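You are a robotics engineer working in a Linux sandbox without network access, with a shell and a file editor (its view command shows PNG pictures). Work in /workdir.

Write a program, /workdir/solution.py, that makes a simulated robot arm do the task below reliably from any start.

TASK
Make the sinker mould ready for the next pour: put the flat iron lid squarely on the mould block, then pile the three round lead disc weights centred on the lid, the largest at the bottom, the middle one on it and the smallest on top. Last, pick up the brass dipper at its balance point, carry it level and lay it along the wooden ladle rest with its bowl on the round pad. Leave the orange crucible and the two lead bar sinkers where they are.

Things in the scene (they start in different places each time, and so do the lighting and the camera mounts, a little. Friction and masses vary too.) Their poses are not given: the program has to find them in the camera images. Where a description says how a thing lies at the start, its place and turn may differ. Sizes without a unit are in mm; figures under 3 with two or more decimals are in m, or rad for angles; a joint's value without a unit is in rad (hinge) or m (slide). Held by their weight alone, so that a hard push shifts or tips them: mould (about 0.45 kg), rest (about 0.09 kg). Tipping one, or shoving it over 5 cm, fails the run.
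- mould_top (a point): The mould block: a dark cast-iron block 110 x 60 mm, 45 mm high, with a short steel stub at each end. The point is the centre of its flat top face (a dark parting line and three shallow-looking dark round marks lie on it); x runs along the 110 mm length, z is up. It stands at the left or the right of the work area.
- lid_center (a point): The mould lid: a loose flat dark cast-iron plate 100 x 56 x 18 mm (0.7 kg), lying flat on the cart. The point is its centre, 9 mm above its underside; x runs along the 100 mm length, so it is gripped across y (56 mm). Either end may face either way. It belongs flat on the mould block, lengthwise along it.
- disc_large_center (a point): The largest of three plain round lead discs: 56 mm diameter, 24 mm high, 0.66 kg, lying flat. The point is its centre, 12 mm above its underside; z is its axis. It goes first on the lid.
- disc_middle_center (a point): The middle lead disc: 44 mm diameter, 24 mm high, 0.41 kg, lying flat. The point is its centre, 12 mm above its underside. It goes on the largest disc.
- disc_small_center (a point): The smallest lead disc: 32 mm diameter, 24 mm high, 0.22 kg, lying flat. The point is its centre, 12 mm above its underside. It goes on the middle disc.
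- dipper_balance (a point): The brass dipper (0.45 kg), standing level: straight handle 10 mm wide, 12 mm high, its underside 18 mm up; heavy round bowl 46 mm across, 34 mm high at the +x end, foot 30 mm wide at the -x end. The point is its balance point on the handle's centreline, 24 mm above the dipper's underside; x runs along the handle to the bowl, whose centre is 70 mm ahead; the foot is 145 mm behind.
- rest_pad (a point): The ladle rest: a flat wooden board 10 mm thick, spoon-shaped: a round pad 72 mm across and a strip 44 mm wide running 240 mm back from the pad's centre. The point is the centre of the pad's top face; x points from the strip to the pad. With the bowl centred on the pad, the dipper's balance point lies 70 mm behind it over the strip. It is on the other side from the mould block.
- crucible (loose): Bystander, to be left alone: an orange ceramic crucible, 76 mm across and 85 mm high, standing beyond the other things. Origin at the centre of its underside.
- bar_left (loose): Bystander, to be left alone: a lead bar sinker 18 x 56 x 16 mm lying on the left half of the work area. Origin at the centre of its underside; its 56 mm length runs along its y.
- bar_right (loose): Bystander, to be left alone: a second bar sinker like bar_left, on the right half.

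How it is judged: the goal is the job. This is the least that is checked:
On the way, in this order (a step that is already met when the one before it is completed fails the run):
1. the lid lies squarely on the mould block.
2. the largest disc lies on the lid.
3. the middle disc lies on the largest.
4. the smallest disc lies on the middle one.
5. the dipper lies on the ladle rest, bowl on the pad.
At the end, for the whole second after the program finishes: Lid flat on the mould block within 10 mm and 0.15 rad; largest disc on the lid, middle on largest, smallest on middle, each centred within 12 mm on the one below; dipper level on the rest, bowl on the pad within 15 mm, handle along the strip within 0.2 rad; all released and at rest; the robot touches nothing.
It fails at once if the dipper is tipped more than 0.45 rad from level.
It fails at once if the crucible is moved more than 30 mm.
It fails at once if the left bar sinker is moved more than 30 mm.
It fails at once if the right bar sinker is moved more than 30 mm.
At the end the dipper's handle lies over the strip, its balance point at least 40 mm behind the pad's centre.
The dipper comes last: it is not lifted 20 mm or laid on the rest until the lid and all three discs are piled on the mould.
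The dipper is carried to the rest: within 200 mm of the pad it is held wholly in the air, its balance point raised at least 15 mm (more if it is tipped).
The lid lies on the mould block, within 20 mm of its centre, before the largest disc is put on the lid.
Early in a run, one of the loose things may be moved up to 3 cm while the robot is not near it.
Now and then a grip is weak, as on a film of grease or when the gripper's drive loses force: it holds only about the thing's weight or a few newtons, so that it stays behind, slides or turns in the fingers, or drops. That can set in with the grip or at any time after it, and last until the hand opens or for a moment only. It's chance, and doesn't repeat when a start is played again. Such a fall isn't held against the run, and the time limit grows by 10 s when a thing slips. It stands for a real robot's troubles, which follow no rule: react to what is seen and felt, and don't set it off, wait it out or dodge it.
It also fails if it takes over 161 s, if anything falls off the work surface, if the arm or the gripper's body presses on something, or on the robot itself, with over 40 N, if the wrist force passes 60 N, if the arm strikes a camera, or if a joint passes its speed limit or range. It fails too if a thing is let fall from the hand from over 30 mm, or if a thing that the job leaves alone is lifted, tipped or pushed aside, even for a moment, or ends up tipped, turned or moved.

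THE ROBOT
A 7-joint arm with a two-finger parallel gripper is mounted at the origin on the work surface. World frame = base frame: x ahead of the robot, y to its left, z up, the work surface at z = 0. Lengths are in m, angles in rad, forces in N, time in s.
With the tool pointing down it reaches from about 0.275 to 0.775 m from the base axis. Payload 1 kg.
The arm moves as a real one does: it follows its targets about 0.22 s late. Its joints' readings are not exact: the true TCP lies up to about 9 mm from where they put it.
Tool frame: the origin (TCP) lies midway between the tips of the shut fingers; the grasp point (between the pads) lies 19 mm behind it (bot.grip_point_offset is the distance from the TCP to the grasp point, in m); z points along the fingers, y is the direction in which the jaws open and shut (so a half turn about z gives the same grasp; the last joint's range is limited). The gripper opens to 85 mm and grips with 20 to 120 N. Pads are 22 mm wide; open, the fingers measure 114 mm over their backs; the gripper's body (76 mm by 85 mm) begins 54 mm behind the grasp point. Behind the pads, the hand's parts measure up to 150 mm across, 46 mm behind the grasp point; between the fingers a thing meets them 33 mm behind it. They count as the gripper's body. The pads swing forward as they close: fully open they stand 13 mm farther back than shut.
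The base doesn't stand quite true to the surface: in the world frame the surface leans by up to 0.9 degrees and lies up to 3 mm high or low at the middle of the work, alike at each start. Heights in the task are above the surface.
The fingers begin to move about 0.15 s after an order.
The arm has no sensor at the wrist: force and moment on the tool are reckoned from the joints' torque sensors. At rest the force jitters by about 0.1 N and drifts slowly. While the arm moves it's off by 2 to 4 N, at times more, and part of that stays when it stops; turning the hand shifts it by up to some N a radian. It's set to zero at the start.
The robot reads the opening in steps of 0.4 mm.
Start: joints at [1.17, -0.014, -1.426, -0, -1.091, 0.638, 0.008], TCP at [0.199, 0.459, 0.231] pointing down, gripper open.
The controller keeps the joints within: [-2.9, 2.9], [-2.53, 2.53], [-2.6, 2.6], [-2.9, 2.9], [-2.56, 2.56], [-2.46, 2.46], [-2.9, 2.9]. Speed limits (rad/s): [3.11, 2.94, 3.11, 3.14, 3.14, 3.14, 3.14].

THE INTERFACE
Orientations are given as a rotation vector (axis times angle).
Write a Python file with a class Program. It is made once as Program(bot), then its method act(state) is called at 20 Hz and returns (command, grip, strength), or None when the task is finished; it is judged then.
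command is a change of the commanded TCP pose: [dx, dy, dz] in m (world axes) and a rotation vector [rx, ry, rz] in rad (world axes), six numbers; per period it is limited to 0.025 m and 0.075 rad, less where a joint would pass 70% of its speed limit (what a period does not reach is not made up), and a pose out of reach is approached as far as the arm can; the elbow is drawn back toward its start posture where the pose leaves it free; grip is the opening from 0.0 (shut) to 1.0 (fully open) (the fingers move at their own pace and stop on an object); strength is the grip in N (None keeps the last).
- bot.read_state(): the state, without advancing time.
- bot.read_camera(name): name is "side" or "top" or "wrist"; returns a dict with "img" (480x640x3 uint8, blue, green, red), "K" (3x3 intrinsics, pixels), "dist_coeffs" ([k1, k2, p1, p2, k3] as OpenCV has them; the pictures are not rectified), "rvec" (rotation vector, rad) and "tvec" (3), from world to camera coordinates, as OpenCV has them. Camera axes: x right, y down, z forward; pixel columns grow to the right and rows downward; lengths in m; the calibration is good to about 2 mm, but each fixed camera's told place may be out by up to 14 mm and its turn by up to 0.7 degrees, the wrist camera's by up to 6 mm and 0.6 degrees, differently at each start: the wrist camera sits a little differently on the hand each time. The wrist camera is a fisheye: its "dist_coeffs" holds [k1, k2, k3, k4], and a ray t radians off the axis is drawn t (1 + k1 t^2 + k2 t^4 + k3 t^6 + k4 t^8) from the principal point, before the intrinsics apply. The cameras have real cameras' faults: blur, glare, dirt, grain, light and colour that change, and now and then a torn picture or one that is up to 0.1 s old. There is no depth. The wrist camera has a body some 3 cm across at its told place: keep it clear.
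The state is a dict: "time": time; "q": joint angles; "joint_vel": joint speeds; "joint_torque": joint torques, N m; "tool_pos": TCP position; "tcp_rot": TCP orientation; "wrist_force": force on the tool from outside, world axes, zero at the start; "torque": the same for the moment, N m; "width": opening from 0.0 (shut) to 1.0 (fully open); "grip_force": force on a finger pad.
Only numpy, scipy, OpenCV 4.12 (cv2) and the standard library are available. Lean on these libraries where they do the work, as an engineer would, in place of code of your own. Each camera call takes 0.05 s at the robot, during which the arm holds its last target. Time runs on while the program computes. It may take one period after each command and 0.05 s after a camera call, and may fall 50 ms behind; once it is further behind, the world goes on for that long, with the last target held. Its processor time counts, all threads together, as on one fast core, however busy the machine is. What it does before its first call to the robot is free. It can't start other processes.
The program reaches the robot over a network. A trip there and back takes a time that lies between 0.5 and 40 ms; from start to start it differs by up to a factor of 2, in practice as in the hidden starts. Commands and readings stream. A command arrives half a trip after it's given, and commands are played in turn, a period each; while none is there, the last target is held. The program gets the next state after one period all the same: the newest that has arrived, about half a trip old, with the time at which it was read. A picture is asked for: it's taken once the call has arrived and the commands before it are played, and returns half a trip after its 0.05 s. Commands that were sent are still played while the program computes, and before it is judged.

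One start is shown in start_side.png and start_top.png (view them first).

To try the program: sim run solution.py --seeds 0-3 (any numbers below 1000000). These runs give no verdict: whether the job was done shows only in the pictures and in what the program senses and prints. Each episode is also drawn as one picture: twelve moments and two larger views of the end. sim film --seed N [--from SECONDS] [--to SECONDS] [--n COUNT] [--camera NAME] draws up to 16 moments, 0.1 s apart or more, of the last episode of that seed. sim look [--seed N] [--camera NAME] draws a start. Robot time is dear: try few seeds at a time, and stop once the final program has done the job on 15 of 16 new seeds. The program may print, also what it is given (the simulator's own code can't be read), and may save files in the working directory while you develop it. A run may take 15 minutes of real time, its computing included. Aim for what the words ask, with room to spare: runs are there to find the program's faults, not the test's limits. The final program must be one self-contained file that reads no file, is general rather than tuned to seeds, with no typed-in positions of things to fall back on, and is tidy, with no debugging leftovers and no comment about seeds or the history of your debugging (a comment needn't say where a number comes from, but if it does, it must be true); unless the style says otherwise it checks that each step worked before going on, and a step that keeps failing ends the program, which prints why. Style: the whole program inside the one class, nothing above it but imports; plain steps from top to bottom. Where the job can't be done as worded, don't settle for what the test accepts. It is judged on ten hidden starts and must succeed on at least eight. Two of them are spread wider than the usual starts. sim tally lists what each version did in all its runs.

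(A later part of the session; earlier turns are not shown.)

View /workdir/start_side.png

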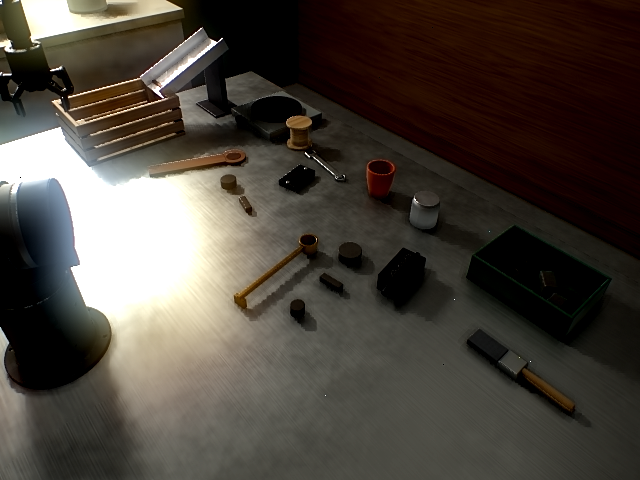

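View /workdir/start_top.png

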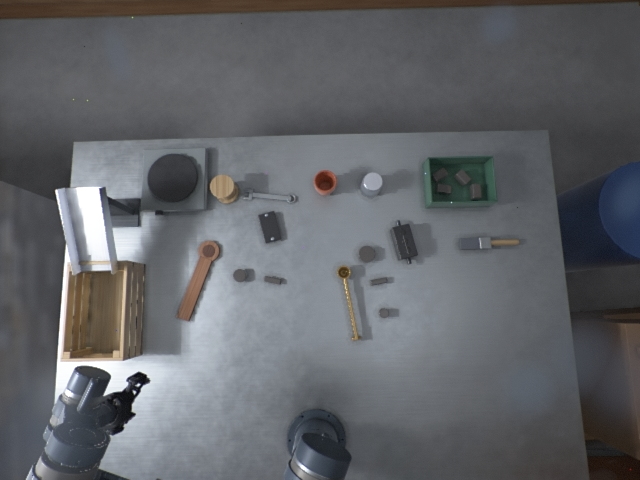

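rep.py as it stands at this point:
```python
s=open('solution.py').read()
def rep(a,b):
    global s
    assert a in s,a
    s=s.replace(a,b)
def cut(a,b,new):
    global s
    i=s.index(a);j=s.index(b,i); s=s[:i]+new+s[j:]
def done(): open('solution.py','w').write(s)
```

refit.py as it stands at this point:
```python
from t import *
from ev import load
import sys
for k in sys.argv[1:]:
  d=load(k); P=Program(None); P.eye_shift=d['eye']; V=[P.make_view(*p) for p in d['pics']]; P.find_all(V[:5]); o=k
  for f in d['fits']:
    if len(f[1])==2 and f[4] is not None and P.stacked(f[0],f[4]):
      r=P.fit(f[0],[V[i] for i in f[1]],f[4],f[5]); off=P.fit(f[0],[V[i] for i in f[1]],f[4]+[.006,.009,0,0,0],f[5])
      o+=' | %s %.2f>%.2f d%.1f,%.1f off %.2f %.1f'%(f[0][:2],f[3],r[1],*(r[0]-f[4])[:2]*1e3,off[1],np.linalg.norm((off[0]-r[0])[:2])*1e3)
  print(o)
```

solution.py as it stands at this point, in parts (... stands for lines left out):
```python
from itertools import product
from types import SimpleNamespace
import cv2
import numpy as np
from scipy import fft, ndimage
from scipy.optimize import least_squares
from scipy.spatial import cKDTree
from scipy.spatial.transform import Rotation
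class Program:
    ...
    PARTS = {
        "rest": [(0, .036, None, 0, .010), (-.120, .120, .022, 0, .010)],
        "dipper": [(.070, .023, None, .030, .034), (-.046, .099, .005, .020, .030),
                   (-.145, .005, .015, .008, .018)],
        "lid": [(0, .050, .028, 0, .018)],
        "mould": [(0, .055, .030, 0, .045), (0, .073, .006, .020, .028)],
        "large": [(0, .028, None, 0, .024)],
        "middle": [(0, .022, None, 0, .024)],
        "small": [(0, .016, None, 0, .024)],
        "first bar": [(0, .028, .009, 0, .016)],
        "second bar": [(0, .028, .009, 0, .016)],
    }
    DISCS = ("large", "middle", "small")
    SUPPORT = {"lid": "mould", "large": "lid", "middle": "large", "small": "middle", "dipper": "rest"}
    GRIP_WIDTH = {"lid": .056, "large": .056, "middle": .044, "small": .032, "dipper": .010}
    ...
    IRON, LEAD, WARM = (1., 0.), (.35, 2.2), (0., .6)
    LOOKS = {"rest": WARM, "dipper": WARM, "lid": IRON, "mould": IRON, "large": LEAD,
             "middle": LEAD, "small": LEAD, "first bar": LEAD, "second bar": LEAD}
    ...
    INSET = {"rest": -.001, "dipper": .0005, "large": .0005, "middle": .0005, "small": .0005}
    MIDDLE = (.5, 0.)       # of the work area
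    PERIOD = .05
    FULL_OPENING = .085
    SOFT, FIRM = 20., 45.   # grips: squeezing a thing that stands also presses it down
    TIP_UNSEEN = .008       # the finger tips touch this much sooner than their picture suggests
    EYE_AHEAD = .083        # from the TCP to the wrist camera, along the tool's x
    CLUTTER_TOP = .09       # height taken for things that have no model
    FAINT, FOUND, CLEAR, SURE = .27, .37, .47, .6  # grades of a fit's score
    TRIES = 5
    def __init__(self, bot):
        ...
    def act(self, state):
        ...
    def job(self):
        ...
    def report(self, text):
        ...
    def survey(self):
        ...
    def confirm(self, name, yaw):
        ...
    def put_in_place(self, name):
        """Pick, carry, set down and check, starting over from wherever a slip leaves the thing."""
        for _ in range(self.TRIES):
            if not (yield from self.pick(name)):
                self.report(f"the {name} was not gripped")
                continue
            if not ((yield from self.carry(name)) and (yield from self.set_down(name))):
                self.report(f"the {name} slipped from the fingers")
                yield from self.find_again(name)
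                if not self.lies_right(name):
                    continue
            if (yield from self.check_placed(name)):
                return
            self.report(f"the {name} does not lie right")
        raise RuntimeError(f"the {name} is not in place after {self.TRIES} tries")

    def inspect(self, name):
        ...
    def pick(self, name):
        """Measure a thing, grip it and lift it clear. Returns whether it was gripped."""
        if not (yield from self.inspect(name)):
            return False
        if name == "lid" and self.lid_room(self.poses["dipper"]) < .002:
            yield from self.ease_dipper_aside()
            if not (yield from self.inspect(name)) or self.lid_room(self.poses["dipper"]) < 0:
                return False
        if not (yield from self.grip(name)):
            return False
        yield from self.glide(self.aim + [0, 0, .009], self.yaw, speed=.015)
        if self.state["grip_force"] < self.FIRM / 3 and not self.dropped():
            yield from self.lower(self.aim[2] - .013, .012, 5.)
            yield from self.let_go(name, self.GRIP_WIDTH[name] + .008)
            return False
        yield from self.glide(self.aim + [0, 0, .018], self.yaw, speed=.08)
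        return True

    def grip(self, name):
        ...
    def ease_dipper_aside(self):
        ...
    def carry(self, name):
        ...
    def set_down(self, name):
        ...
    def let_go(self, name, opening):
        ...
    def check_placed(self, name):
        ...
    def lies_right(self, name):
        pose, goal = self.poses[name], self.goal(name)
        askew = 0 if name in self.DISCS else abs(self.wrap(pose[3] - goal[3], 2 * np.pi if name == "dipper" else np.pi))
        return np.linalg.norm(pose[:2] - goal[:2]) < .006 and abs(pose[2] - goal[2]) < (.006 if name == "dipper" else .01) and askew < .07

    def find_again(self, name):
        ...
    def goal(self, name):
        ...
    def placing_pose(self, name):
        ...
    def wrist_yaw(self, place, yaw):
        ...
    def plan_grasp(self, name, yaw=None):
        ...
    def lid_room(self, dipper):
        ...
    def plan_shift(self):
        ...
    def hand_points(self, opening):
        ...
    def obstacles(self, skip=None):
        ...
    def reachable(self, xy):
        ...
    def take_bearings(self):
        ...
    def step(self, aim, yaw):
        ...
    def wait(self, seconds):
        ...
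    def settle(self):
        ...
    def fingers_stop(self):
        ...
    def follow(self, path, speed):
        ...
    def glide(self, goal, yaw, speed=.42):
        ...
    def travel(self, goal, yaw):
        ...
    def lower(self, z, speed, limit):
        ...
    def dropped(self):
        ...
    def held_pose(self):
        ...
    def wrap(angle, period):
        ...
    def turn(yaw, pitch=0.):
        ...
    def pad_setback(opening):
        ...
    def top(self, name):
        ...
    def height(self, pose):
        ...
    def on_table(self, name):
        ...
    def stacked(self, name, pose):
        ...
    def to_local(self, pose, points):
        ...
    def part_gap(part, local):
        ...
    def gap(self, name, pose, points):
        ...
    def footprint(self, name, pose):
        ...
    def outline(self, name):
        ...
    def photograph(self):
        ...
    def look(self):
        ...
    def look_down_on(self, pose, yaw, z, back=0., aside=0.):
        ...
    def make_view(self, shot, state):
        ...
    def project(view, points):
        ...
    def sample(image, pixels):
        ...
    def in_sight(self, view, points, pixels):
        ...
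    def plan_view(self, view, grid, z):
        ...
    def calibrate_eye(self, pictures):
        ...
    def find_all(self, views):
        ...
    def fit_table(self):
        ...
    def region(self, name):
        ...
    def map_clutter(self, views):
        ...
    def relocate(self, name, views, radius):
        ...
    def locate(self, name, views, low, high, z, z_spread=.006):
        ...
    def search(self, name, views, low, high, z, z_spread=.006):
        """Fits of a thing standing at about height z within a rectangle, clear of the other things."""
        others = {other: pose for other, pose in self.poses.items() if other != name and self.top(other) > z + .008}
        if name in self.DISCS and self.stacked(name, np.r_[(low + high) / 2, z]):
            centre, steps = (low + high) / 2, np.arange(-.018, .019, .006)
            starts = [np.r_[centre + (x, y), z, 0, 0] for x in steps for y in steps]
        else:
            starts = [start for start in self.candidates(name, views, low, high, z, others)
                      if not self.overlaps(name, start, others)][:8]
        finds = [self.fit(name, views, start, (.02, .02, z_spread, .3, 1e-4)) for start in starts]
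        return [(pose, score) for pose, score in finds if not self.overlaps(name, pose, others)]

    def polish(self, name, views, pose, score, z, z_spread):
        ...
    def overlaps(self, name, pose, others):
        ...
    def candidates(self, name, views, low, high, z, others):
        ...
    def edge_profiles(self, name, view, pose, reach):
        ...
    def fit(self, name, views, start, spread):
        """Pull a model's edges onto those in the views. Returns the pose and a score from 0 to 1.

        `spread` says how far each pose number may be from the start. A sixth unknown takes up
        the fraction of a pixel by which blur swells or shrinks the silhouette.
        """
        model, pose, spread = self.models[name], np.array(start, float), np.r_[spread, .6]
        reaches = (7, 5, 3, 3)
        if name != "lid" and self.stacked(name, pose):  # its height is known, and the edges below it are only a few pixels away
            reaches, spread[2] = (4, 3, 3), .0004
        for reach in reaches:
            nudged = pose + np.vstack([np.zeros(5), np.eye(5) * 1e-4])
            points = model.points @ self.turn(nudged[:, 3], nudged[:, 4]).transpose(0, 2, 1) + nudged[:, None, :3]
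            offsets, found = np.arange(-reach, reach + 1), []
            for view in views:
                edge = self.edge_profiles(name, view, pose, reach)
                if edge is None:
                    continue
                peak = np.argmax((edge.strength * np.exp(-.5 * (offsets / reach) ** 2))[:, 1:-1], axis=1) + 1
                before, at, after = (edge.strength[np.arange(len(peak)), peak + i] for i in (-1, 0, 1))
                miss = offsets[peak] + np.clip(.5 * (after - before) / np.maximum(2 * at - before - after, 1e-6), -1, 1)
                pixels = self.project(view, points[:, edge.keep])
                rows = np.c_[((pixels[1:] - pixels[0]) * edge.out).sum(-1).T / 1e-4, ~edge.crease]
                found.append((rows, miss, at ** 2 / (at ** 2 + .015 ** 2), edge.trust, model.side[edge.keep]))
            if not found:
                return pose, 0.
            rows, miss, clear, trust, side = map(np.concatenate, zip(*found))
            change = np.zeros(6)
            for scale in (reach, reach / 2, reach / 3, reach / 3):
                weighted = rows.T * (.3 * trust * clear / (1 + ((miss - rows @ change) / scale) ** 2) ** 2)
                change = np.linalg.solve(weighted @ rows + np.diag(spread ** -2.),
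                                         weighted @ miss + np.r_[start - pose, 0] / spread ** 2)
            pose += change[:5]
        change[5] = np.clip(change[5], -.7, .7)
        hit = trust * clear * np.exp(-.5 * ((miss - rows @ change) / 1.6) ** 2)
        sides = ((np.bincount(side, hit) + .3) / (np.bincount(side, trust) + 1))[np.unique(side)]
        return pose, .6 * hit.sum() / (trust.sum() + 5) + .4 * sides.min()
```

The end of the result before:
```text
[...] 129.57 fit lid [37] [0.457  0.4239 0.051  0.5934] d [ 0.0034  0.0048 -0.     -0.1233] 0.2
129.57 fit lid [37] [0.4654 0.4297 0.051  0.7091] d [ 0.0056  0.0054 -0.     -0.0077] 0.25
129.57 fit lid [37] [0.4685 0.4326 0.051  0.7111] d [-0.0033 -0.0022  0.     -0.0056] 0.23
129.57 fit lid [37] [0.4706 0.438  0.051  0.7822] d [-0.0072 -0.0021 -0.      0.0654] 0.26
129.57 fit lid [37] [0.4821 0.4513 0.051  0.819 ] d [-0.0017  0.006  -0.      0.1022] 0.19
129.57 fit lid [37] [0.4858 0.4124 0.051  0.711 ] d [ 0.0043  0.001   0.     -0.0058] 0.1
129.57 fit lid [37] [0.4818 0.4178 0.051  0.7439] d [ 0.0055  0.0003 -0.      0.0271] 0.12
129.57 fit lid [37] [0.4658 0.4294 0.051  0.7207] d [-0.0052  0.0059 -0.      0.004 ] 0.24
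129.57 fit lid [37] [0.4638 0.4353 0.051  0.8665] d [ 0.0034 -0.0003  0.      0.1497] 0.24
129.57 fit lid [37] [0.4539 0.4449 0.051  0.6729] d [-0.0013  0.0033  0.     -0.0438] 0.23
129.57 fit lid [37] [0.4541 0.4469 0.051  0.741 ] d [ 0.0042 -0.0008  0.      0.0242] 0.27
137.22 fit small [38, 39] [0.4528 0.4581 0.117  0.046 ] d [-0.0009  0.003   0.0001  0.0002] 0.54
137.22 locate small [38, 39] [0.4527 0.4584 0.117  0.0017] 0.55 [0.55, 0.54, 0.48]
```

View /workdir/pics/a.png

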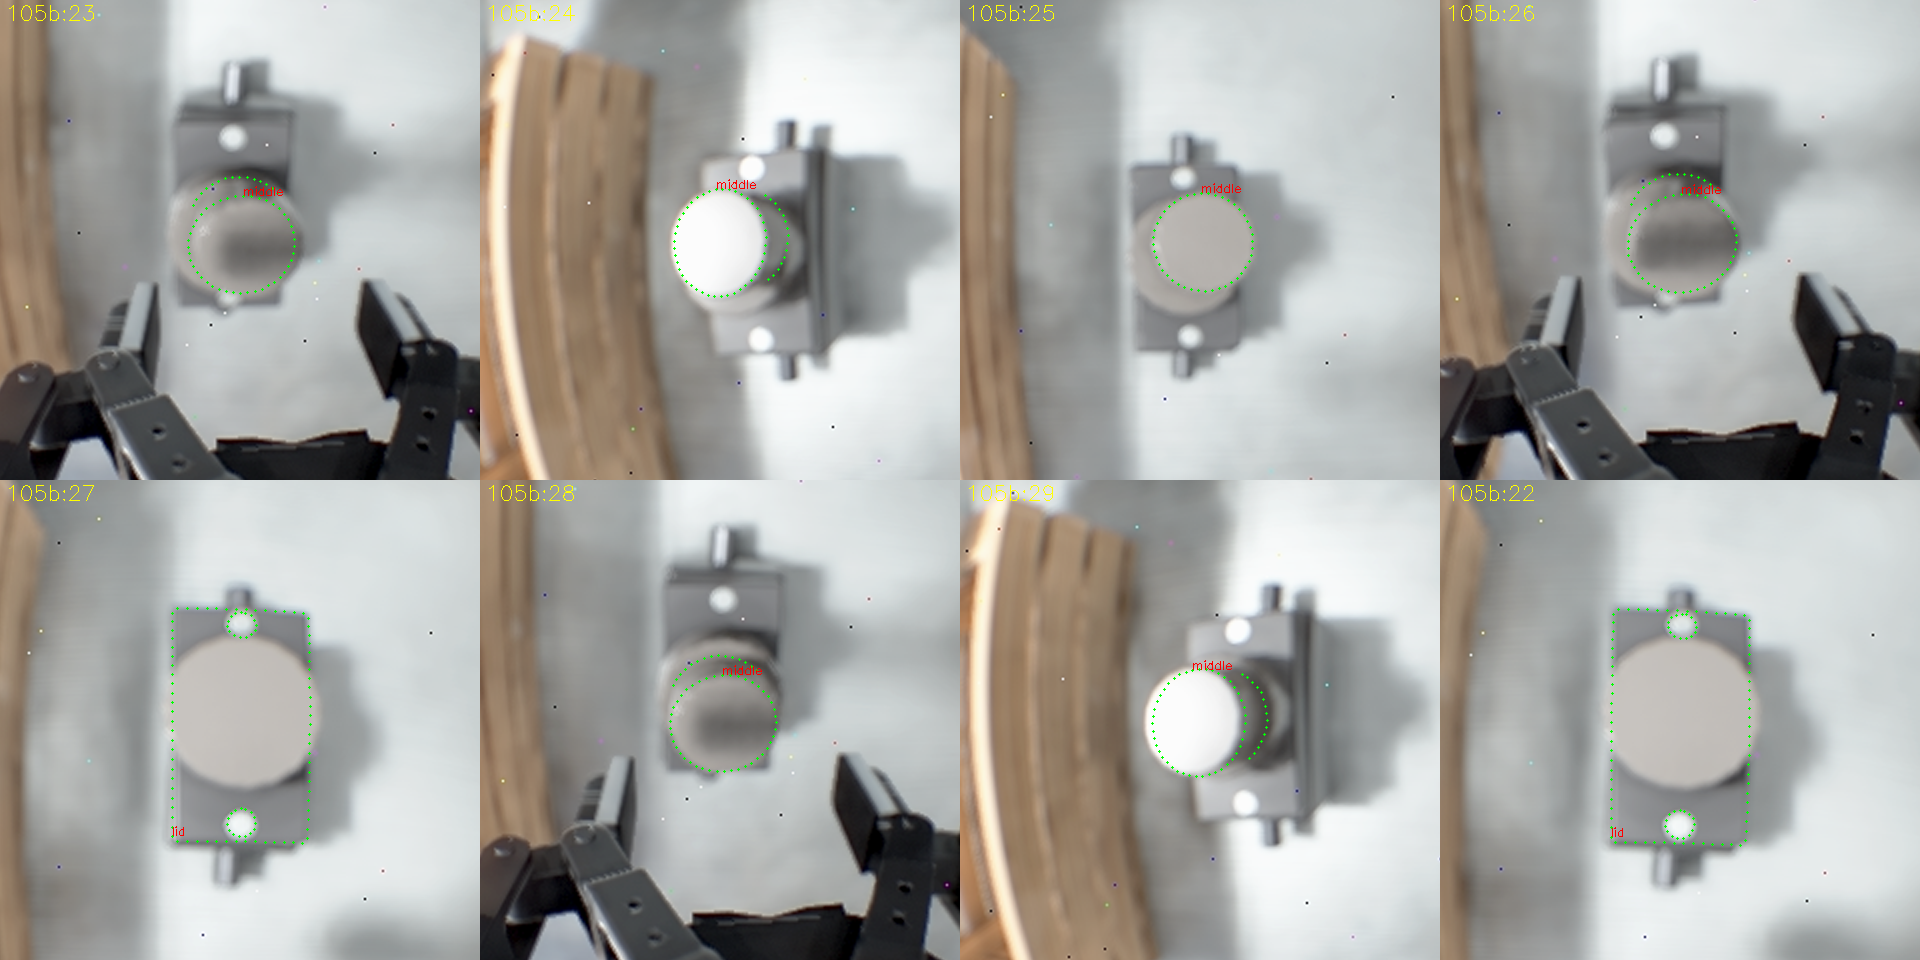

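```bash
cd /workdir; python3 - <<'E'
from rep import *
rep('''            if not (yield from self.pick(name)):
''','''            if not (yield from self.inspect(name)):
                self.report(f"the {name} is not seen well enough")
                continue
            if self.lies_right(name):
                return
            if not (yield from self.pick(name)):
''')
rep('''        """Measure a thing, grip it and lift it clear. Returns whether it was gripped."""
        if not (yield from self.inspect(name)):
            return False
''','''        """Grip a measured thing and lift it clear. Returns whether it was gripped."""
''')
rep('''        others = {other: pose for other, pose in self.poses.items() if other != name and self.top(other) > z + .008}''','''        others = {other: pose for other, pose in self.poses.items()
                  if other != name and pose[2] - .005 < z + .008 < self.top(other)}''')
rep("np.linalg.norm(pose[:2] - goal[:2]) < .006","np.linalg.norm(pose[:2] - goal[:2]) < (.006 if name == \"lid\" else .007)")
rep("reaches, spread[2] = (4, 3, 3), .0004","reaches, spread[2] = (4, 3, 3), min(spread[2], .001)")
done()
E
python3 refit.py 2 6 100 102 105b 107; sed -n 1,460p solution.py
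```

```text
2 | li 0.48>0.54 d1.1,-0.8 off 0.22 12.6 | la 0.42>0.47 d-0.5,-0.3 off 0.18 11.1 | mi 0.40>0.44 d-0.8,0.7 off 0.27 13.0 | sm 0.45>0.51 d0.2,0.8 off 0.29 10.7 | di 0.46>0.65 d0.0,0.4 off 0.33 10.3
6 | li 0.49>0.55 d1.1,-0.2 off 0.53 0.3 | la 0.47>0.50 d-1.2,0.4 off 0.19 9.6 | mi 0.44>0.50 d-0.9,0.5 off 0.28 8.7 | sm 0.41>0.46 d-0.0,1.0 off 0.33 7.0 | di 0.40>0.70 d-0.1,0.2 off 0.34 11.1
100 | li 0.62>0.68 d0.8,-1.9 off 0.24 12.1 | la 0.51>0.58 d-0.7,-0.1 off 0.17 9.0 | mi 0.48>0.56 d-1.4,0.7 off 0.21 11.7 | sm 0.49>0.54 d-1.0,0.9 off 0.25 9.0 | di 0.47>0.61 d0.1,0.2 off 0.36 12.5
102 | li 0.46>0.49 d2.3,-0.7 off 0.28 10.9 | la 0.43>0.45 d-1.0,0.3 off 0.20 11.2 | mi 0.44>0.45 d0.0,1.3 off 0.25 6.9 | sm 0.44>0.47 d0.1,0.7 off 0.22 11.3 | di 0.52>0.61 d-0.3,0.8 off 0.29 11.1
105b | li 0.31>0.31 d-2.8,1.0 off 0.39 24.5 | li 0.38>0.38 d15.6,-1.5 off 0.37 1.8 | li 0.39>0.39 d8.2,-2.0 off 0.39 2.5 | li 0.38>0.38 d-6.7,-2.1 off 0.40 2.3 | li 0.38>0.38 d-14.8,-3.6 off 0.36 11.8 | li 0.34>0.34 d-11.2,-5.2 off 0.38 5.9 | li 0.38>0.38 d1.4,3.8 off 0.38 1.0 | li 0.38>0.38 d0.9,-3.2 off 0.38 14.8 | li 0.38>0.38 d0.7,3.9 off 0.38 2.3 | li 0.39>0.39 d0.1,-7.9 off 0.38 19.6 | li 0.37>0.37 d1.2,3.4 off 0.38 1.6 | li 0.38>0.38 d1.5,-3.2 off 0.34 1.9 | li 0.56>0.56 d-0.8,-0.4 off 0.31 8.2 | li 0.25>0.25 d-3.7,-0.4 off 0.23 15.4 | li 0.31>0.31 d2.8,-0.3 off 0.21 8.9 | li 0.60>0.60 d7.7,0.3 off 0.32 7.3 | li 0.53>0.53 d-7.9,-0.3 off 0.31 13.8 | li 0.40>0.40 d-4.4,-0.4 off 0.19 12.9 | li 0.29>0.29 d2.7,-0.2 off 0.20 6.4 | li 0.25>0.25 d1.1,3.1 off 0.23 6.6 | li 0.23>0.23 d1.1,-2.3 off 0.53 18.4 | li 0.55>0.55 d-0.2,8.0 off 0.56 0.0 | li 0.32>0.32 d0.5,-1.7 off 0.29 3.2 | li 0.28>0.28 d0.2,-6.4 off 0.23 18.7 | li 0.18>0.18 d-0.3,0.3 off 0.17 9.0 | la 0.52>0.51 d-1.4,-0.1 off 0.31 10.5 | la 0.22>0.24 d2.9,0.9 off 0.24 8.4 | la 0.31>0.32 d-2.4,-1.0 off 0.32 11.7 | la 0.37>0.37 d0.6,0.2 off 0.45 9.8 | la 0.29>0.29 d-0.5,1.8 off 0.30 8.7 | la 0.34>0.34 d-0.2,1.3 off 0.26 8.2 | la 0.27>0.28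 d-2.1,0.4 off 0.27 10.3 | la 0.18>0.18 d-0.2,-1.5 off 0.33 14.0 | la 0.36>0.35 d1.4,3.4 off 0.33 6.2 | la 0.41>0.41 d1.2,-0.3 off 0.51 11.7 | la 0.45>0.46 d1.3,-3.2 off 0.25 9.1 | la 0.34>0.34 d-0.8,-4.6 off 0.19 11.5 | la 0.19>0.19 d-1.1,-1.0 off 0.10 12.1 | mi 0.51>0.53 d0.1,2.9 off 0.32 7.5 | mi 0.26>0.25 d-0.2,1.7 off 0.28 14.2 | mi 0.33>0.33 d3.6,-0.1 off 0.30 10.8 | mi 0.34>0.34 d1.0,-1.5 off 0.42 12.2 | mi 0.39>0.39 d-0.1,-0.2 off 0.27 11.1 | mi 0.33>0.33 d-4.0,-2.2 off 0.31 17.5 | mi 0.25>0.25 d0.8,0.8 off 0.25 11.3 | mi 0.24>0.24 d-1.6,0.8 off 0.36 11.5 | mi 0.36>0.36 d-1.6,0.5 off 0.35 12.7 | mi 0.34>0.34 d-0.0,0.1 off 0.38 11.5 | mi 0.42>0.42 d-0.8,1.0 off 0.36 5.2 | mi 0.43>0.43 d-0.3,-6.4 off 0.10 18.2 | mi 0.11>0.11 d-0.2,-1.2 off 0.10 8.0 | mi 0.58>0.58 d-0.4,-0.1 off 0.27 11.2 | mi 0.23>0.23 d-0.1,1.1 off 0.28 12.1 | mi 0.36>0.36 d4.8,2.1 off 0.33 5.7 | mi 0.31>0.31 d0.4,-1.0 off 0.26 12.1 | mi 0.31>0.32 d-2.1,-0.0 off 0.34 11.5 | mi 0.35>0.35 d-3.8,0.6 off 0.24 14.3 | mi 0.29>0.29 d0.7,4.3 off 0.29 6.0 | mi 0.16>0.16 d-0.8,-1.5 off 0.20 13.4 | mi 0.22>0.22 d3.5,-2.8 off 0.30 16.3 | mi 0.48>0.50 d-1.0,6.9 off 0.32 5.7 | mi 0.25>0.25 d0.1,0.6 off 0.27 7.2 | mi 0.26>0.25 d-0.8,-1.0 off 0.18 10.3 | mi 0.17>0.17 d-1.2,0.1 off 0.15 16.4 | mi 0.46>0.53 d-1.2,2.6 off 0.38 7.2 | mi 0.24>0.23 d-2.4,1.0 off 0.21 11.2 | mi 0.22>0.22 d0.9,-0.7 off 0.32 11.8 | mi 0.38>0.34 d3.3,-0.5 off 0.41 8.9 | mi 0.34>0.34 d-0.6,-0.4 off 0.33 7.4 | mi 0.32>0.32 d-2.6,-2.2 off 0.25 12.7 | mi 0.27>0.27 d1.4,0.1 off 0.25 8.0 | mi 0.33>0.33 d0.1,2.3 off 0.37 9.9 | mi 0.42>0.42 d-0.6,1.3 off 0.37 11.5 | mi 0.38>0.38 d-0.4,1.6 off 0.36 9.3 | mi 0.42>0.41 d-1.0,-0.4 off 0.23 6.3 | mi 0.41>0.41 d-1.1,-7.9 off 0.11 20.2 | mi 0.13>0.13 d0.1,4.0 off 0.11 8.8 | sm 0.62>0.62 d-0.4,-0.1 off 0.33 7.5 | sm 0.54>0.55 d-0.7,3.0 off 0.36 7.5 | sm 0.21>0.22 d-1.2,5.5 off 0.19 6.6 | sm 0.18>0.18 d-1.3,0.7 off 0.25 12.5 | sm 0.29>0.30 d0.8,-1.8 off 0.31 10.6 | sm 0.38>0.39 d-2.3,-1.7 off 0.32 14.4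 | sm 0.27>0.27 d-2.5,0.2 off 0.32 12.3 | sm 0.35>0.36 d2.1,0.5 off 0.41 8.2 | sm 0.35>0.35 d1.4,-2.3 off 0.43 12.7 | sm 0.41>0.41 d0.8,3.0 off 0.38 9.2 | sm 0.40>0.40 d0.5,2.0 off 0.39 6.9 | sm 0.37>0.38 d0.2,-2.7 off 0.22 13.0 | sm 0.30>0.30 d-0.4,-4.7 off 0.12 13.6 | sm 0.11>0.11 d0.2,1.2 off 0.13 10.2 | di 0.62>0.62 d-0.2,1.1 off 0.37 11.3 | di 0.56>0.56 d-0.6,-0.3 off 0.33 12.8 | di 0.50>0.50 d2.0,0.2 off 0.37 10.7 | di 0.51>0.50 d2.1,0.3 off 0.35 9.7 | di 0.52>0.52 d1.8,-0.1 off 0.35 10.5 | di 0.42>0.40 d-3.3,-0.2 off 0.32 11.7 | di 0.38>0.38 d-1.6,-0.1 off 0.30 12.1 | di 0.32>0.32 d0.7,-0.0 off 0.29 12.5 | di 0.50>0.51 d-2.9,3.8 off 0.46 4.9 | di 0.46>0.46 d-1.2,-3.8 off 0.42 11.3 | di 0.42>0.42 d0.3,-1.5 off 0.55 9.7 | di 0.36>0.35 d-0.9,1.3 off 0.28 5.4 | di 0.29>0.30 d-3.2,-2.3 off 0.16 15.6 | di 0.23>0.23 d-0.8,-2.1 off 0.10 11.3
107 | li 0.72>0.72 d-1.2,-1.3 off 0.36 5.2 | la 0.00>0.00 d-3.1,10.5 off 0.00 9.2 | la 0.00>0.00 d-4.8,12.5 off 0.00 11.4 | la 0.00>0.00 d0.0,0.0 off 0.00 10.8 | la 0.00>0.00 d0.0,0.0 off 0.00 10.8 | la 0.00>0.00 d0.0,0.0 off 0.00 10.8 | la 0.00>0.00 d0.0,0.0 off 0.00 10.8 | la 0.20>0.20 d-6.8,-2.1 off 0.19 20.9 | la 0.14>0.14 d7.0,-2.5 off 0.00 20.9 | la 0.00>0.00 d11.8,3.6 off 0.00 7.9 | la 0.00>0.00 d0.0,0.0 off 0.00 10.8 | la 0.00>0.00 d0.0,0.0 off 0.00 10.8 | la 0.00>0.00 d0.0,0.0 off 0.00 10.8 | la 0.62>0.62 d-0.4,-0.3 off 0.28 7.6 | mi 0.58>0.60 d-2.6,1.2 off 0.32 8.0 | mi 0.14>0.15 d3.8,-3.3 off 0.14 13.5 | mi 0.27>0.27 d6.1,-1.9 off 0.28 8.7 | mi 0.44>0.41 d4.4,-1.0 off 0.23 10.8 | mi 0.32>0.32 d-1.3,-0.0 off 0.28 9.1 | mi 0.25>0.25 d-0.5,0.1 off 0.25 8.7 | mi 0.23>0.24 d-3.0,0.2 off 0.24 11.2 | mi 0.23>0.22 d-0.9,0.5 off 0.31 12.9 | mi 0.28>0.28 d1.4,3.2 off 0.50 7.6 | mi 0.50>0.50 d-0.2,4.7 off 0.36 7.4 | mi 0.36>0.36 d-1.2,-4.6 off 0.20 15.2 | mi 0.26>0.26 d-1.7,-5.3 off 0.15 14.6 | mi 0.10>0.10 d1.5,2.0 off 0.14 8.3 | sm 0.59>0.59 d-2.2,1.1 off 0.28 12.2 | di 0.59>0.60 d-1.1,1.3 off 0.49 9.4 | di 0.44>0.46 d2.4,2.1 off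 0.32 8.6 | di 0.43>0.43 d1.4,2.1 off 0.30 7.6 | di 0.41>0.40 d-0.7,0.9 off 0.37 6.7 | di 0.52>0.52 d-0.9,1.3 off 0.40 4.4 | di 0.47>0.48 d-5.8,0.0 off 0.31 11.4 | di 0.34>0.34 d-1.5,2.3 off 0.24 11.5 | di 0.22>0.22 d0.1,0.5 off 0.30 11.7 | di 0.35>0.34 d-2.7,1.9 off 0.48 13.8 | di 0.53>0.53 d-2.8,3.1 off 0.44 9.3 | di 0.31>0.31 d-0.1,0.2 off 0.28 8.5 | di 0.34>0.35 d-2.0,-0.5 off 0.27 8.6 | di 0.26>0.26 d-1.9,-1.9 off 0.24 12.7
from itertools import product
from types import SimpleNamespace

import cv2
import numpy as np
from scipy import fft, ndimage
from scipy.optimize import least_squares
from scipy.spatial import cKDTree
from scipy.spatial.transform import Rotation


class Program:
    """Piles the lid and the discs on the mould, then lays the dipper on its rest.

    Things are found by fitting their outlines to wrist camera pictures. Each is measured again
    from close by before it is used, so that the errors of the arm's readings cancel.
    """

    # A thing is a set of upright prisms (x of centre, half length, half width, bottom, top);
    # a half width of None makes a cylinder. Its pose is (x, y, z of the underside, yaw, pitch).
    PARTS = {
        "rest": [(0, .036, None, 0, .010), (-.120, .120, .022, 0, .010)],
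        "dipper": [(.070, .023, None, .030, .034), (-.046, .099, .005, .020, .030),
                   (-.145, .005, .015, .008, .018)],
        "lid": [(0, .050, .028, 0, .018)],
        "mould": [(0, .055, .030, 0, .045), (0, .073, .006, .020, .028)],
        "large": [(0, .028, None, 0, .024)],
        "middle": [(0, .022, None, 0, .024)],
        "small": [(0, .016, None, 0, .024)],
        "first bar": [(0, .028, .009, 0, .016)],
        "second bar": [(0, .028, .009, 0, .016)],
    }
    DISCS = ("large", "middle", "small")
    SUPPORT = {"lid": "mould", "large": "lid", "middle": "large", "small": "middle", "dipper": "rest"}
    GRIP_WIDTH = {"lid": .056, "large": .056, "middle": .044, "small": .032, "dipper": .010}
    # How a thing stands out from the table: the weights of being darker and of being warmer.
    IRON, LEAD, WARM = (1., 0.), (.35, 2.2), (0., .6)
    LOOKS = {"rest": WARM, "dipper": WARM, "lid": IRON, "mould": IRON, "large": LEAD,
             "middle": LEAD, "small": LEAD, "first bar": LEAD, "second bar": LEAD}
    # How far inside its true outline a thing's upper edge shows: bevels shrink it, strong colour bleeds out.
    INSET = {"rest": -.001, "dipper": .0005, "large": .0005, "middle": .0005, "small": .0005}
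    MIDDLE = (.5, 0.)       # of the work area
    PERIOD = .05
    FULL_OPENING = .085
    SOFT, FIRM = 20., 45.   # grips: squeezing a thing that stands also presses it down
    TIP_UNSEEN = .008       # the finger tips touch this much sooner than their picture suggests
    EYE_AHEAD = .083        # from the TCP to the wrist camera, along the tool's x
    CLUTTER_TOP = .09       # height taken for things that have no model
    FAINT, FOUND, CLEAR, SURE = .27, .37, .47, .6  # grades of a fit's score
    TRIES = 5

    def __init__(self, bot):
        self.bot = bot
        self.models = {name: self.outline(name) for name in self.PARTS}
        self.poses = {}
        self.clutter = None
        self.floor = 0.
        self.slope = np.zeros(2)
        self.eye_shift = np.zeros(3)
        self.opening = self.FULL_OPENING
        self.strength = self.SOFT
        self.held = None
        self.state = None
        self.steps = self.job()

    def act(self, state):
        self.state = state
        try:
            return next(self.steps, None)
        except RuntimeError as reason:
            self.report(f"stopped, because {reason}")
            return None

    # ------------------------------------------------------------------ the job

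    def job(self):
        self.take_bearings()
        yield from self.survey()
        for name in ("lid", "large", "middle", "small"):
            yield from self.put_in_place(name)
        yield from self.inspect("rest")
        yield from self.put_in_place("dipper")
        self.report("done")

    def report(self, text):
        print(f"{self.state['time']:.1f} s: {text}")

    def survey(self):
        """Fly over the work area, calibrate the wrist camera and find every thing."""
        pictures = []
        for stations in ([(.40, .36), (.48, .18), (.38, 0), (.48, -.18), (.40, -.36)],
                         [(.52, -.30), (.34, -.18), (.54, 0), (.34, .18), (.52, .30)]):
            for x, y in stations:
                yield from self.glide([x, y, .22], 0.)
                pictures.append((yield from self.photograph()))
            self.calibrate_eye(pictures)
            views = [self.make_view(*picture) for picture in pictures]
            scores = self.find_all(views)
            if min(scores.values()) >= self.FAINT:
                break
        else:
            raise RuntimeError(f"cannot find the {min(scores, key=scores.get)}")
        for name in reversed(scores):
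            if scores[name] < self.CLEAR:
                yield from self.confirm(name, 0.)

    def confirm(self, name, yaw):
        """Look straight down on a thing and update its pose, searching for it if it has gone."""
        self.opening = self.FULL_OPENING
        for _ in range(2):
            view = yield from self.look_down_on(self.poses[name], yaw, self.top(name) + .07)
            if self.relocate(name, [view], .045) >= self.FOUND:
                break
            yield from self.find_again(name)
        return view

    def put_in_place(self, name):
        """Pick, carry, set down and check, starting over from wherever a slip leaves the thing."""
        for _ in range(self.TRIES):
            if not (yield from self.inspect(name)):
                self.report(f"the {name} is not seen well enough")
                continue
            if self.lies_right(name):
                return
            if not (yield from self.pick(name)):
                self.report(f"the {name} was not gripped")
                continue
            if not ((yield from self.carry(name)) and (yield from self.set_down(name))):
                self.report(f"the {name} slipped from the fingers")
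                yield from self.find_again(name)
                if not self.lies_right(name):
                    continue
            if (yield from self.check_placed(name)):
                return
            self.report(f"the {name} does not lie right")
        raise RuntimeError(f"the {name} is not in place after {self.TRIES} tries")

    def inspect(self, name):
        """Measure a thing from straight above and from over its grasp; look at its neighbours too."""
        pose = self.poses[name]
        yaw = self.plan_grasp(name).yaw if name in self.SUPPORT else self.wrist_yaw(pose, pose[3])
        above = yield from self.confirm(name, yaw)
        for other, at in list(self.poses.items()):
            covered = other == "mould" and not self.on_table("lid")
            if other != name and self.on_table(other) and not covered and self.gap(other, at, self.poses[name]) < .11:
                self.relocate(other, [above], .04)
        if name in self.SUPPORT:
            grasp = self.plan_grasp(name)
            self.opening = grasp.opening
            yield from self.travel([*grasp.tcp[:2], self.top(name) + .03], grasp.yaw)
        else:
            yield from self.travel(self.poses[name][:3] + self.turn(pose[3]) @ [-.13, 0, .07], yaw)
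        near = yield from self.look()
        pose, score = self.fit(name, [above, near], self.poses[name], (.01, .01, .008, .1, 1e-4))
        pose, score = self.polish(name, [above, near], pose, score, pose[2], .002)
        if score < self.FAINT:
            return False
        if not self.stacked(name, self.poses[name]):
            pose[2] += np.clip(self.height(pose), -.002, .003) - self.height(pose)
        self.poses[name] = pose
        return True

    def pick(self, name):
        """Grip a measured thing and lift it clear. Returns whether it was gripped."""
        if name == "lid" and self.lid_room(self.poses["dipper"]) < .002:
            yield from self.ease_dipper_aside()
            if not (yield from self.inspect(name)) or self.lid_room(self.poses["dipper"]) < 0:
                return False
        if not (yield from self.grip(name)):
            return False
        yield from self.glide(self.aim + [0, 0, .009], self.yaw, speed=.015)
        if self.state["grip_force"] < self.FIRM / 3 and not self.dropped():
            yield from self.lower(self.aim[2] - .013, .012, 5.)
            yield from self.let_go(name, self.GRIP_WIDTH[name] + .008)
            return False
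        yield from self.glide(self.aim + [0, 0, .018], self.yaw, speed=.08)
        return True

    def grip(self, name):
        """From above a measured thing: go down, close softly, take its weight and grip firmly."""
        grasp = self.plan_grasp(name, self.yaw)
        self.opening, self.strength = grasp.opening, self.SOFT
        yield from self.glide([*grasp.tcp[:2], self.aim[2]], grasp.yaw, speed=.1)
< truncated 98 characters >ing)], grasp.yaw, speed=.08)
        yield from self.wait(.2)
        if (yield from self.lower(grasp.tcp[2], .013, 6.)):
            yield from self.let_go(name, grasp.opening)
            return False
        self.opening = 0.
        yield from self.fingers_stop()
        width = self.state["width"] * self.FULL_OPENING
        if abs(width - self.GRIP_WIDTH[name]) > .004 or self.state["grip_force"] < self.SOFT / 2:
            yield from self.let_go(name, grasp.opening)
            return False
        pose = self.poses[name]
        offset = (pose[:3] - self.state["tool_pos"]) @ self.turn(self.yaw) * [1, 0, 1]
        self.held = SimpleNamespace(name=name, width=width, offset=offset, turn=pose[3] - self.yaw)
        yield from self.glide(self.aim + [0, 0, .004], self.yaw, speed=.02)
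        self.strength = self.FIRM
        return True

    def ease_dipper_aside(self):
        """Shift the dipper, barely off the table, so that the lid can be taken without catching it."""
        self.report("the dipper is in the way of the lid")
        if not (yield from self.inspect("dipper")):
            return
        shift, twist = self.plan_shift()
        if (yield from self.grip("dipper")):
            yield from self.glide(self.aim + shift, self.yaw + twist, speed=.03)
            yield from self.settle()
            yield from self.lower(self.aim[2] - .004, .006, 4.)
            self.poses["dipper"][[0, 1, 3]] = self.held_pose()[[0, 1, 3]]
            yield from self.let_go("dipper", self.GRIP_WIDTH["dipper"] + .008)

    def carry(self, name):
        """Bring the held thing over its place. Returns whether it is still held."""
        if name != "dipper":
            base = "mould" if name == "lid" else "lid"
            tcp, yaw = self.placing_pose(name)
            views, back = [], .045 if name == "lid" else .025
            for aside in (0., -.09 * np.sign(tcp[1])):
                views.append((yield from self.look_down_on(self.poses[base], yaw, tcp[2] + .03, back, aside)))
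                if self.dropped():
                    return False
                score = self.relocate(base, views, .04)
                if score >= (self.CLEAR if name == "lid" else self.FOUND):
                    break
            if score < self.FOUND:
                self.report(f"the {base} is hard to see, so its last measured place is used")
        tcp, yaw = self.placing_pose(name)
        yield from self.travel(tcp + [0, 0, .02], yaw)
        yield from self.settle()
        return not self.dropped()

    def set_down(self, name):
        """Lower the held thing until it is felt to rest, then let go and rise."""
        tcp, _ = self.placing_pose(name)
        if not (yield from self.lower(tcp[2] + .004, .012, 5.)):
            yield from self.lower(tcp[2] - .009, .006, 4.)
        if self.dropped():
            return False
        pose, seat = self.held_pose(), self.top(self.SUPPORT[name])
        pose[2] = np.clip(pose[2], seat - .005, seat + .005) if name == "lid" else seat
        self.poses[name] = pose
        yield from self.let_go(name, self.GRIP_WIDTH[name] + .02)
        return True

    def let_go(self, name, opening):
        """Open the fingers and rise clear of a thing."""
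        self.held, self.opening = None, opening
        yield from self.fingers_stop()
        yield from self.glide([*self.aim[:2], max(self.top(name) + .035, self.aim[2] + .02)], self.yaw, speed=.1)

    def check_placed(self, name):
        """Look whether a thing lies squarely on its support."""
        pose = self.poses[name]
        if np.linalg.norm(self.aim[:2] - pose[:2]) > .02:
            yield from self.travel([*pose[:2], self.top(name) + .035], self.wrist_yaw(pose, self.goal(name)[3]))
        views = [(yield from self.look())]
        self.opening = self.FULL_OPENING
        views.append((yield from self.look_down_on(pose, self.yaw, self.aim[2], aside=-.11 * np.sign(pose[1]))))
        if self.relocate(name, views, .03) < self.FAINT:
            yield from self.find_again(name)
        return self.lies_right(name)

    def lies_right(self, name):
        pose, goal = self.poses[name], self.goal(name)
        askew = 0 if name in self.DISCS else abs(self.wrap(pose[3] - goal[3], 2 * np.pi if name == "dipper" else np.pi))
        return np.linalg.norm(pose[:2] - goal[:2]) < (.006 if name == "lid" else .007) and abs(pose[2] - goal[2]) < (.006 if name == "dipper" else .01) and askew < .07

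    def find_again(self, name):
        """Search for a thing that is not where it should be, on the table and on its support."""
        self.held, self.opening = None, self.FULL_OPENING
        centre, views = self.poses[name][:2].copy(), []
        yield from self.glide([*self.aim[:2], max(self.aim[2], .17)], self.yaw)
        for radius, stations in ((.15, [centre + (-.08, .07), centre + (-.08, -.07)]),
                                 (.9, [(.42, y * np.sign(centre[1])) for y in (.36, .12, -.12, -.36)])):
            for station in stations:
                yield from self.travel([*self.reachable(station), .2], 0.)
                views.append((yield from self.look()))
            support = self.SUPPORT.get(name)
            low, high = np.maximum(centre - radius, (.15, -.6)), np.minimum(centre + radius, (.85, .6))
            finds = [self.locate(name, views, low, high, self.poses[name][2] - self.height(self.poses[name]))]
            if support:
                goal = self.goal(name)
                finds.append(self.locate(name, views, goal[:2] - .05, goal[:2] + .05, goal[2]))
            pose, score = max(finds, key=lambda find: find[1])
            if score > self.FOUND:
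                self.poses[name] = pose
                return
        raise RuntimeError(f"the {name} is lost: it is not seen lying flat anywhere")

    # ------------------------------------------------------------------ planning

    def goal(self, name):
        """The pose in which a thing belongs."""
        support = self.SUPPORT[name]
        goal = self.poses["lid" if name in self.DISCS else support].copy()
        goal[2] = self.top(support)
        if name == "dipper":
            goal[:3] -= self.turn(goal[3]) @ [.070, 0, 0]
        return goal

    def placing_pose(self, name):
        """TCP and yaw that put the held thing at its goal."""
        goal = self.goal(name)
        yaw = goal[3] - self.held.turn
        if name == "dipper":
            yaw = self.yaw + self.wrap(yaw - self.yaw, 2 * np.pi)
        else:
            yaw = self.wrist_yaw(goal, goal[3] if name in self.DISCS else yaw)
        return goal[:3] - self.turn(yaw) @ self.held.offset, yaw

    def wrist_yaw(self, place, yaw):
        """Of a yaw and its half turn, the one that keeps the last joint nearest mid range."""
        bearing = np.arctan2(place[1], place[0])
        return bearing + self.wrap(yaw - bearing, np.pi)

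    def plan_grasp(self, name, yaw=None):
        """The grasp that keeps the hand clear of the neighbours while staying near the thing's centre."""
        pose, width = self.poses[name], self.GRIP_WIDTH[name]
        if name in self.DISCS:
            turns = np.arange(-1.5, 1.6, .125)
            yaws = [yaw] if yaw is not None else [self.wrist_yaw(pose, turn) for turn in turns]
        else:
            yaws = [self.wrist_yaw(pose, pose[3])]
        shifts = {"lid": (0, -.006, .006, -.012, .012), "dipper": (0, -.004, .004)}.get(name, (0,))
        tips = {"lid": (.0045,), "dipper": (.012, .0195)}.get(name, (.006,))
        options = list(product(yaws, shifts, tips, (.024, .016, .010, .006)))
        grasps, hands = [], []
        for yaw, shift, tip, play in options:
            tcp = pose[:3] + self.turn(yaw) @ [shift, 0, tip - self.pad_setback(width)]
            hands.append(self.hand_points(width + play) @ self.turn(yaw).T + tcp + [0, 0, self.pad_setback(width)])
            grasps.append(SimpleNamespace(tcp=tcp, yaw=yaw, opening=width + play))
        hands, room = np.array(hands), np.full(len(options), .02)
        for gap, top in self.obstacles(name):
            room = np.minimum(room, np.where(hands[..., 2] < top + .002, gap(hands), 1.).min(1))
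        yaw, shift, tip, play = np.array(options).T
        leeway = np.minimum(room, play / 2)
        merit = (2 * np.minimum(leeway, .005) + .3 * leeway + .1 * room
                 - .3 * np.abs(shift) - .4 * tip - .0006 * np.abs(yaw))
        return grasps[np.argmax(merit)]

    def lid_room(self, dipper):
        """How far a dipper in this pose keeps from the lid and from the fingers that take the lid."""
        lid = self.poses["lid"]
        if not self.on_table("lid"):
            return 1.
        fingers = self.hand_points(self.GRIP_WIDTH["lid"] + .008)
        fingers = fingers[fingers[:, 2] < .03] @ self.turn(lid[3]).T + lid[:3]
        return min(self.gap("dipper", dipper, self.footprint("lid", lid)).min(),
                   max(self.gap("dipper", dipper, fingers + self.turn(lid[3]) @ [x, 0, 0]).min() for x in (-.012, 0, .012)))

    def plan_shift(self):
        """A small move and twist of the dipper that frees the lid and comes no nearer to anything close."""
        pose, best = self.poses["dipper"], (-np.inf, np.zeros(3), 0.)
        obstacles = list(self.obstacles("dipper"))
        before = np.array([gap(self.footprint("dipper", pose)).min() for gap, _ in obstacles])
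        for along, across, twist in product((0, -.015, .015), np.arange(-.03, .031, .0075), (0, -.08, .08, -.16, .16)):
            change = np.r_[self.turn(pose[3]) @ [along, across, 0], twist, 0]
            prints = np.array([self.footprint("dipper", pose + share * change) for share in (.5, 1.)])
            after = np.array([gap(prints).min() for gap, _ in obstacles])
            crowding = np.maximum(np.minimum(before - .001, .008) - after, 0).sum()
            merit = min(self.lid_room(pose + change), .01) - 3 * crowding - .05 * np.hypot(along, across) - .005 * abs(twist)
            if merit > best[0]:
                best = merit, change[:3], twist
        return best[1:]

    def hand_points(self, opening):
        """Outermost points of the hand, as (along the tool's x, across, height over the finger tips)."""
        half = opening / 2
        rings = [(.011, half, 0), (.011, half + .008, 0), (.011, half + .015, .008), (.019, half + .022, .03),
                 (.019, half + .034, .04), (.019, .075, .048), (.04, .043, .06)]
        points = [(x * i, y * j, z) for x, y, z in rings for i in (-1, 0, 1) for j in (-1, 1)]
        return np.array(points + [(self.EYE_AHEAD + x, y, .115) for x in (-.02, .02) for y in (-.028, 0, .028)])

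    def obstacles(self, skip=None):
        """For each part of each thing, and for the clutter: a gap function and the height of its top."""
        for name, pose in self.poses.items():
            if name != skip:
                for part in self.PARTS[name]:
                    yield (lambda points, a=part, b=pose: self.part_gap(a, self.to_local(b, points))), pose[2] + part[4]
        if self.clutter is not None:
            yield (lambda points: self.clutter.query(points[..., :2])[0]), self.floor + self.CLUTTER_TOP

    def reachable(self, xy):
        radius = np.linalg.norm(xy)
        return np.array(xy) * np.clip(radius, .3, .75) / radius

    # ------------------------------------------------------------------ motion

    def take_bearings(self):
        """With the arm at rest, take its pose as the commanded one and note any lean of the hand."""
        tool = Rotation.from_rotvec(self.state["tcp_rot"]).as_matrix()
        self.aim = np.array(self.state["tool_pos"])
        self.yaw = np.arctan2(tool[1, 0], tool[0, 0])
        lean = np.cross(tool[:, 2], [0, 0, -1.])
        self.righting = lean * (np.linalg.norm(lean) > .008)

    def step(self, aim, yaw):
        command = np.r_[aim - self.aim, self.righting + [0, 0, yaw - self.yaw]]
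        self.aim, self.yaw, self.righting = np.array(aim), yaw, np.zeros(3)
        return command, self.opening / self.FULL_OPENING, self.strength

    def wait(self, seconds):
        for _ in range(round(seconds / self.PERIOD)):
            yield self.step(self.aim, self.yaw)

    def settle(self):
        yield from self.wait(.25)
        for _ in range(20):
            if np.abs(self.state["joint_vel"]).max() < .008:
                break
            yield from self.wait(self.PERIOD)

    def fingers_stop(self):
        yield from self.wait(.3)
        for _ in range(15):
            before = self.state["width"]
            yield from self.wait(.15)
            if abs(self.state["width"] - before) < .006:
                break

    def follow(self, path, speed):
        """Run smoothly along rows of (x, y, z, yaw); stop short if the held thing is lost."""
        legs = np.diff(path, axis=0)
        times = np.r_[0, np.cumsum(np.maximum(np.linalg.norm(legs[:, :3], axis=1) / speed, np.abs(legs[:, 3]) / 1.2) + 1e-6)]
        ticks = np.arange(1, np.ceil(times[-1] / self.PERIOD) + 1) * self.PERIOD
        rows = np.column_stack([np.interp(ticks, times, column) for column in np.transpose(path)])
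        for size in (7, 3) if speed > .2 else (5,):
            rows = np.pad(np.vstack([path[0], rows]), ((size // 2, size // 2), (0, 0)), mode="edge")
            rows = ndimage.uniform_filter1d(rows, size, axis=0, mode="nearest")[1:]
        for row in rows:
            if self.dropped():
                return
            yield self.step(row[:3], row[3])

    def glide(self, goal, yaw, speed=.42):
        yield from self.follow(np.array([[*self.aim, self.yaw], [*goal, yaw]]), speed)

    def travel(self, goal, yaw):
        """Go straight to a pose as seen from above, rising over whatever is in the way."""
        path = np.linspace([*self.aim, self.yaw], [*goal, yaw], 40)
        points = np.vstack([self.hand_points(opening) for opening in (.01, self.FULL_OPENING)])
        name = self.held.name if self.held else None
        if self.held:
            points = np.vstack([points, self.footprint(name, [*self.held.offset, self.held.turn])])
        swept = points @ self.turn(path[:, 3]).transpose(0, 2, 1) + path[:, None, :3]
        needed = np.full(len(path), -1.)
        headroom = .017 if name == "dipper" else .02
        for gap, top in self.obstacles(name):
            needed = np.maximum(needed, np.where(gap(swept) < .018, top + headroom - points[:, 2], -1.).max(1))
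        run = np.linalg.norm(path[:, :2] - path[0, :2], axis=1) + .1 * np.abs(path[:, 3] - path[0, 3])
        raised = path.copy()
        raised[:, 2] = np.maximum(path[:, 2], (needed - .5 * np.maximum(np.abs(run[:, None] - run) - .02, 0)).max(1))
        yield from self.follow(np.vstack([path[0], raised, path[-1]]), .27 if self.held else .42)

    def lower(self, z, speed, limit):
        """Go straight down to a height. Stops and returns True if the hand is pushed back by over `limit` N."""
        rest, spare = self.state["wrist_force"][2], 5
```

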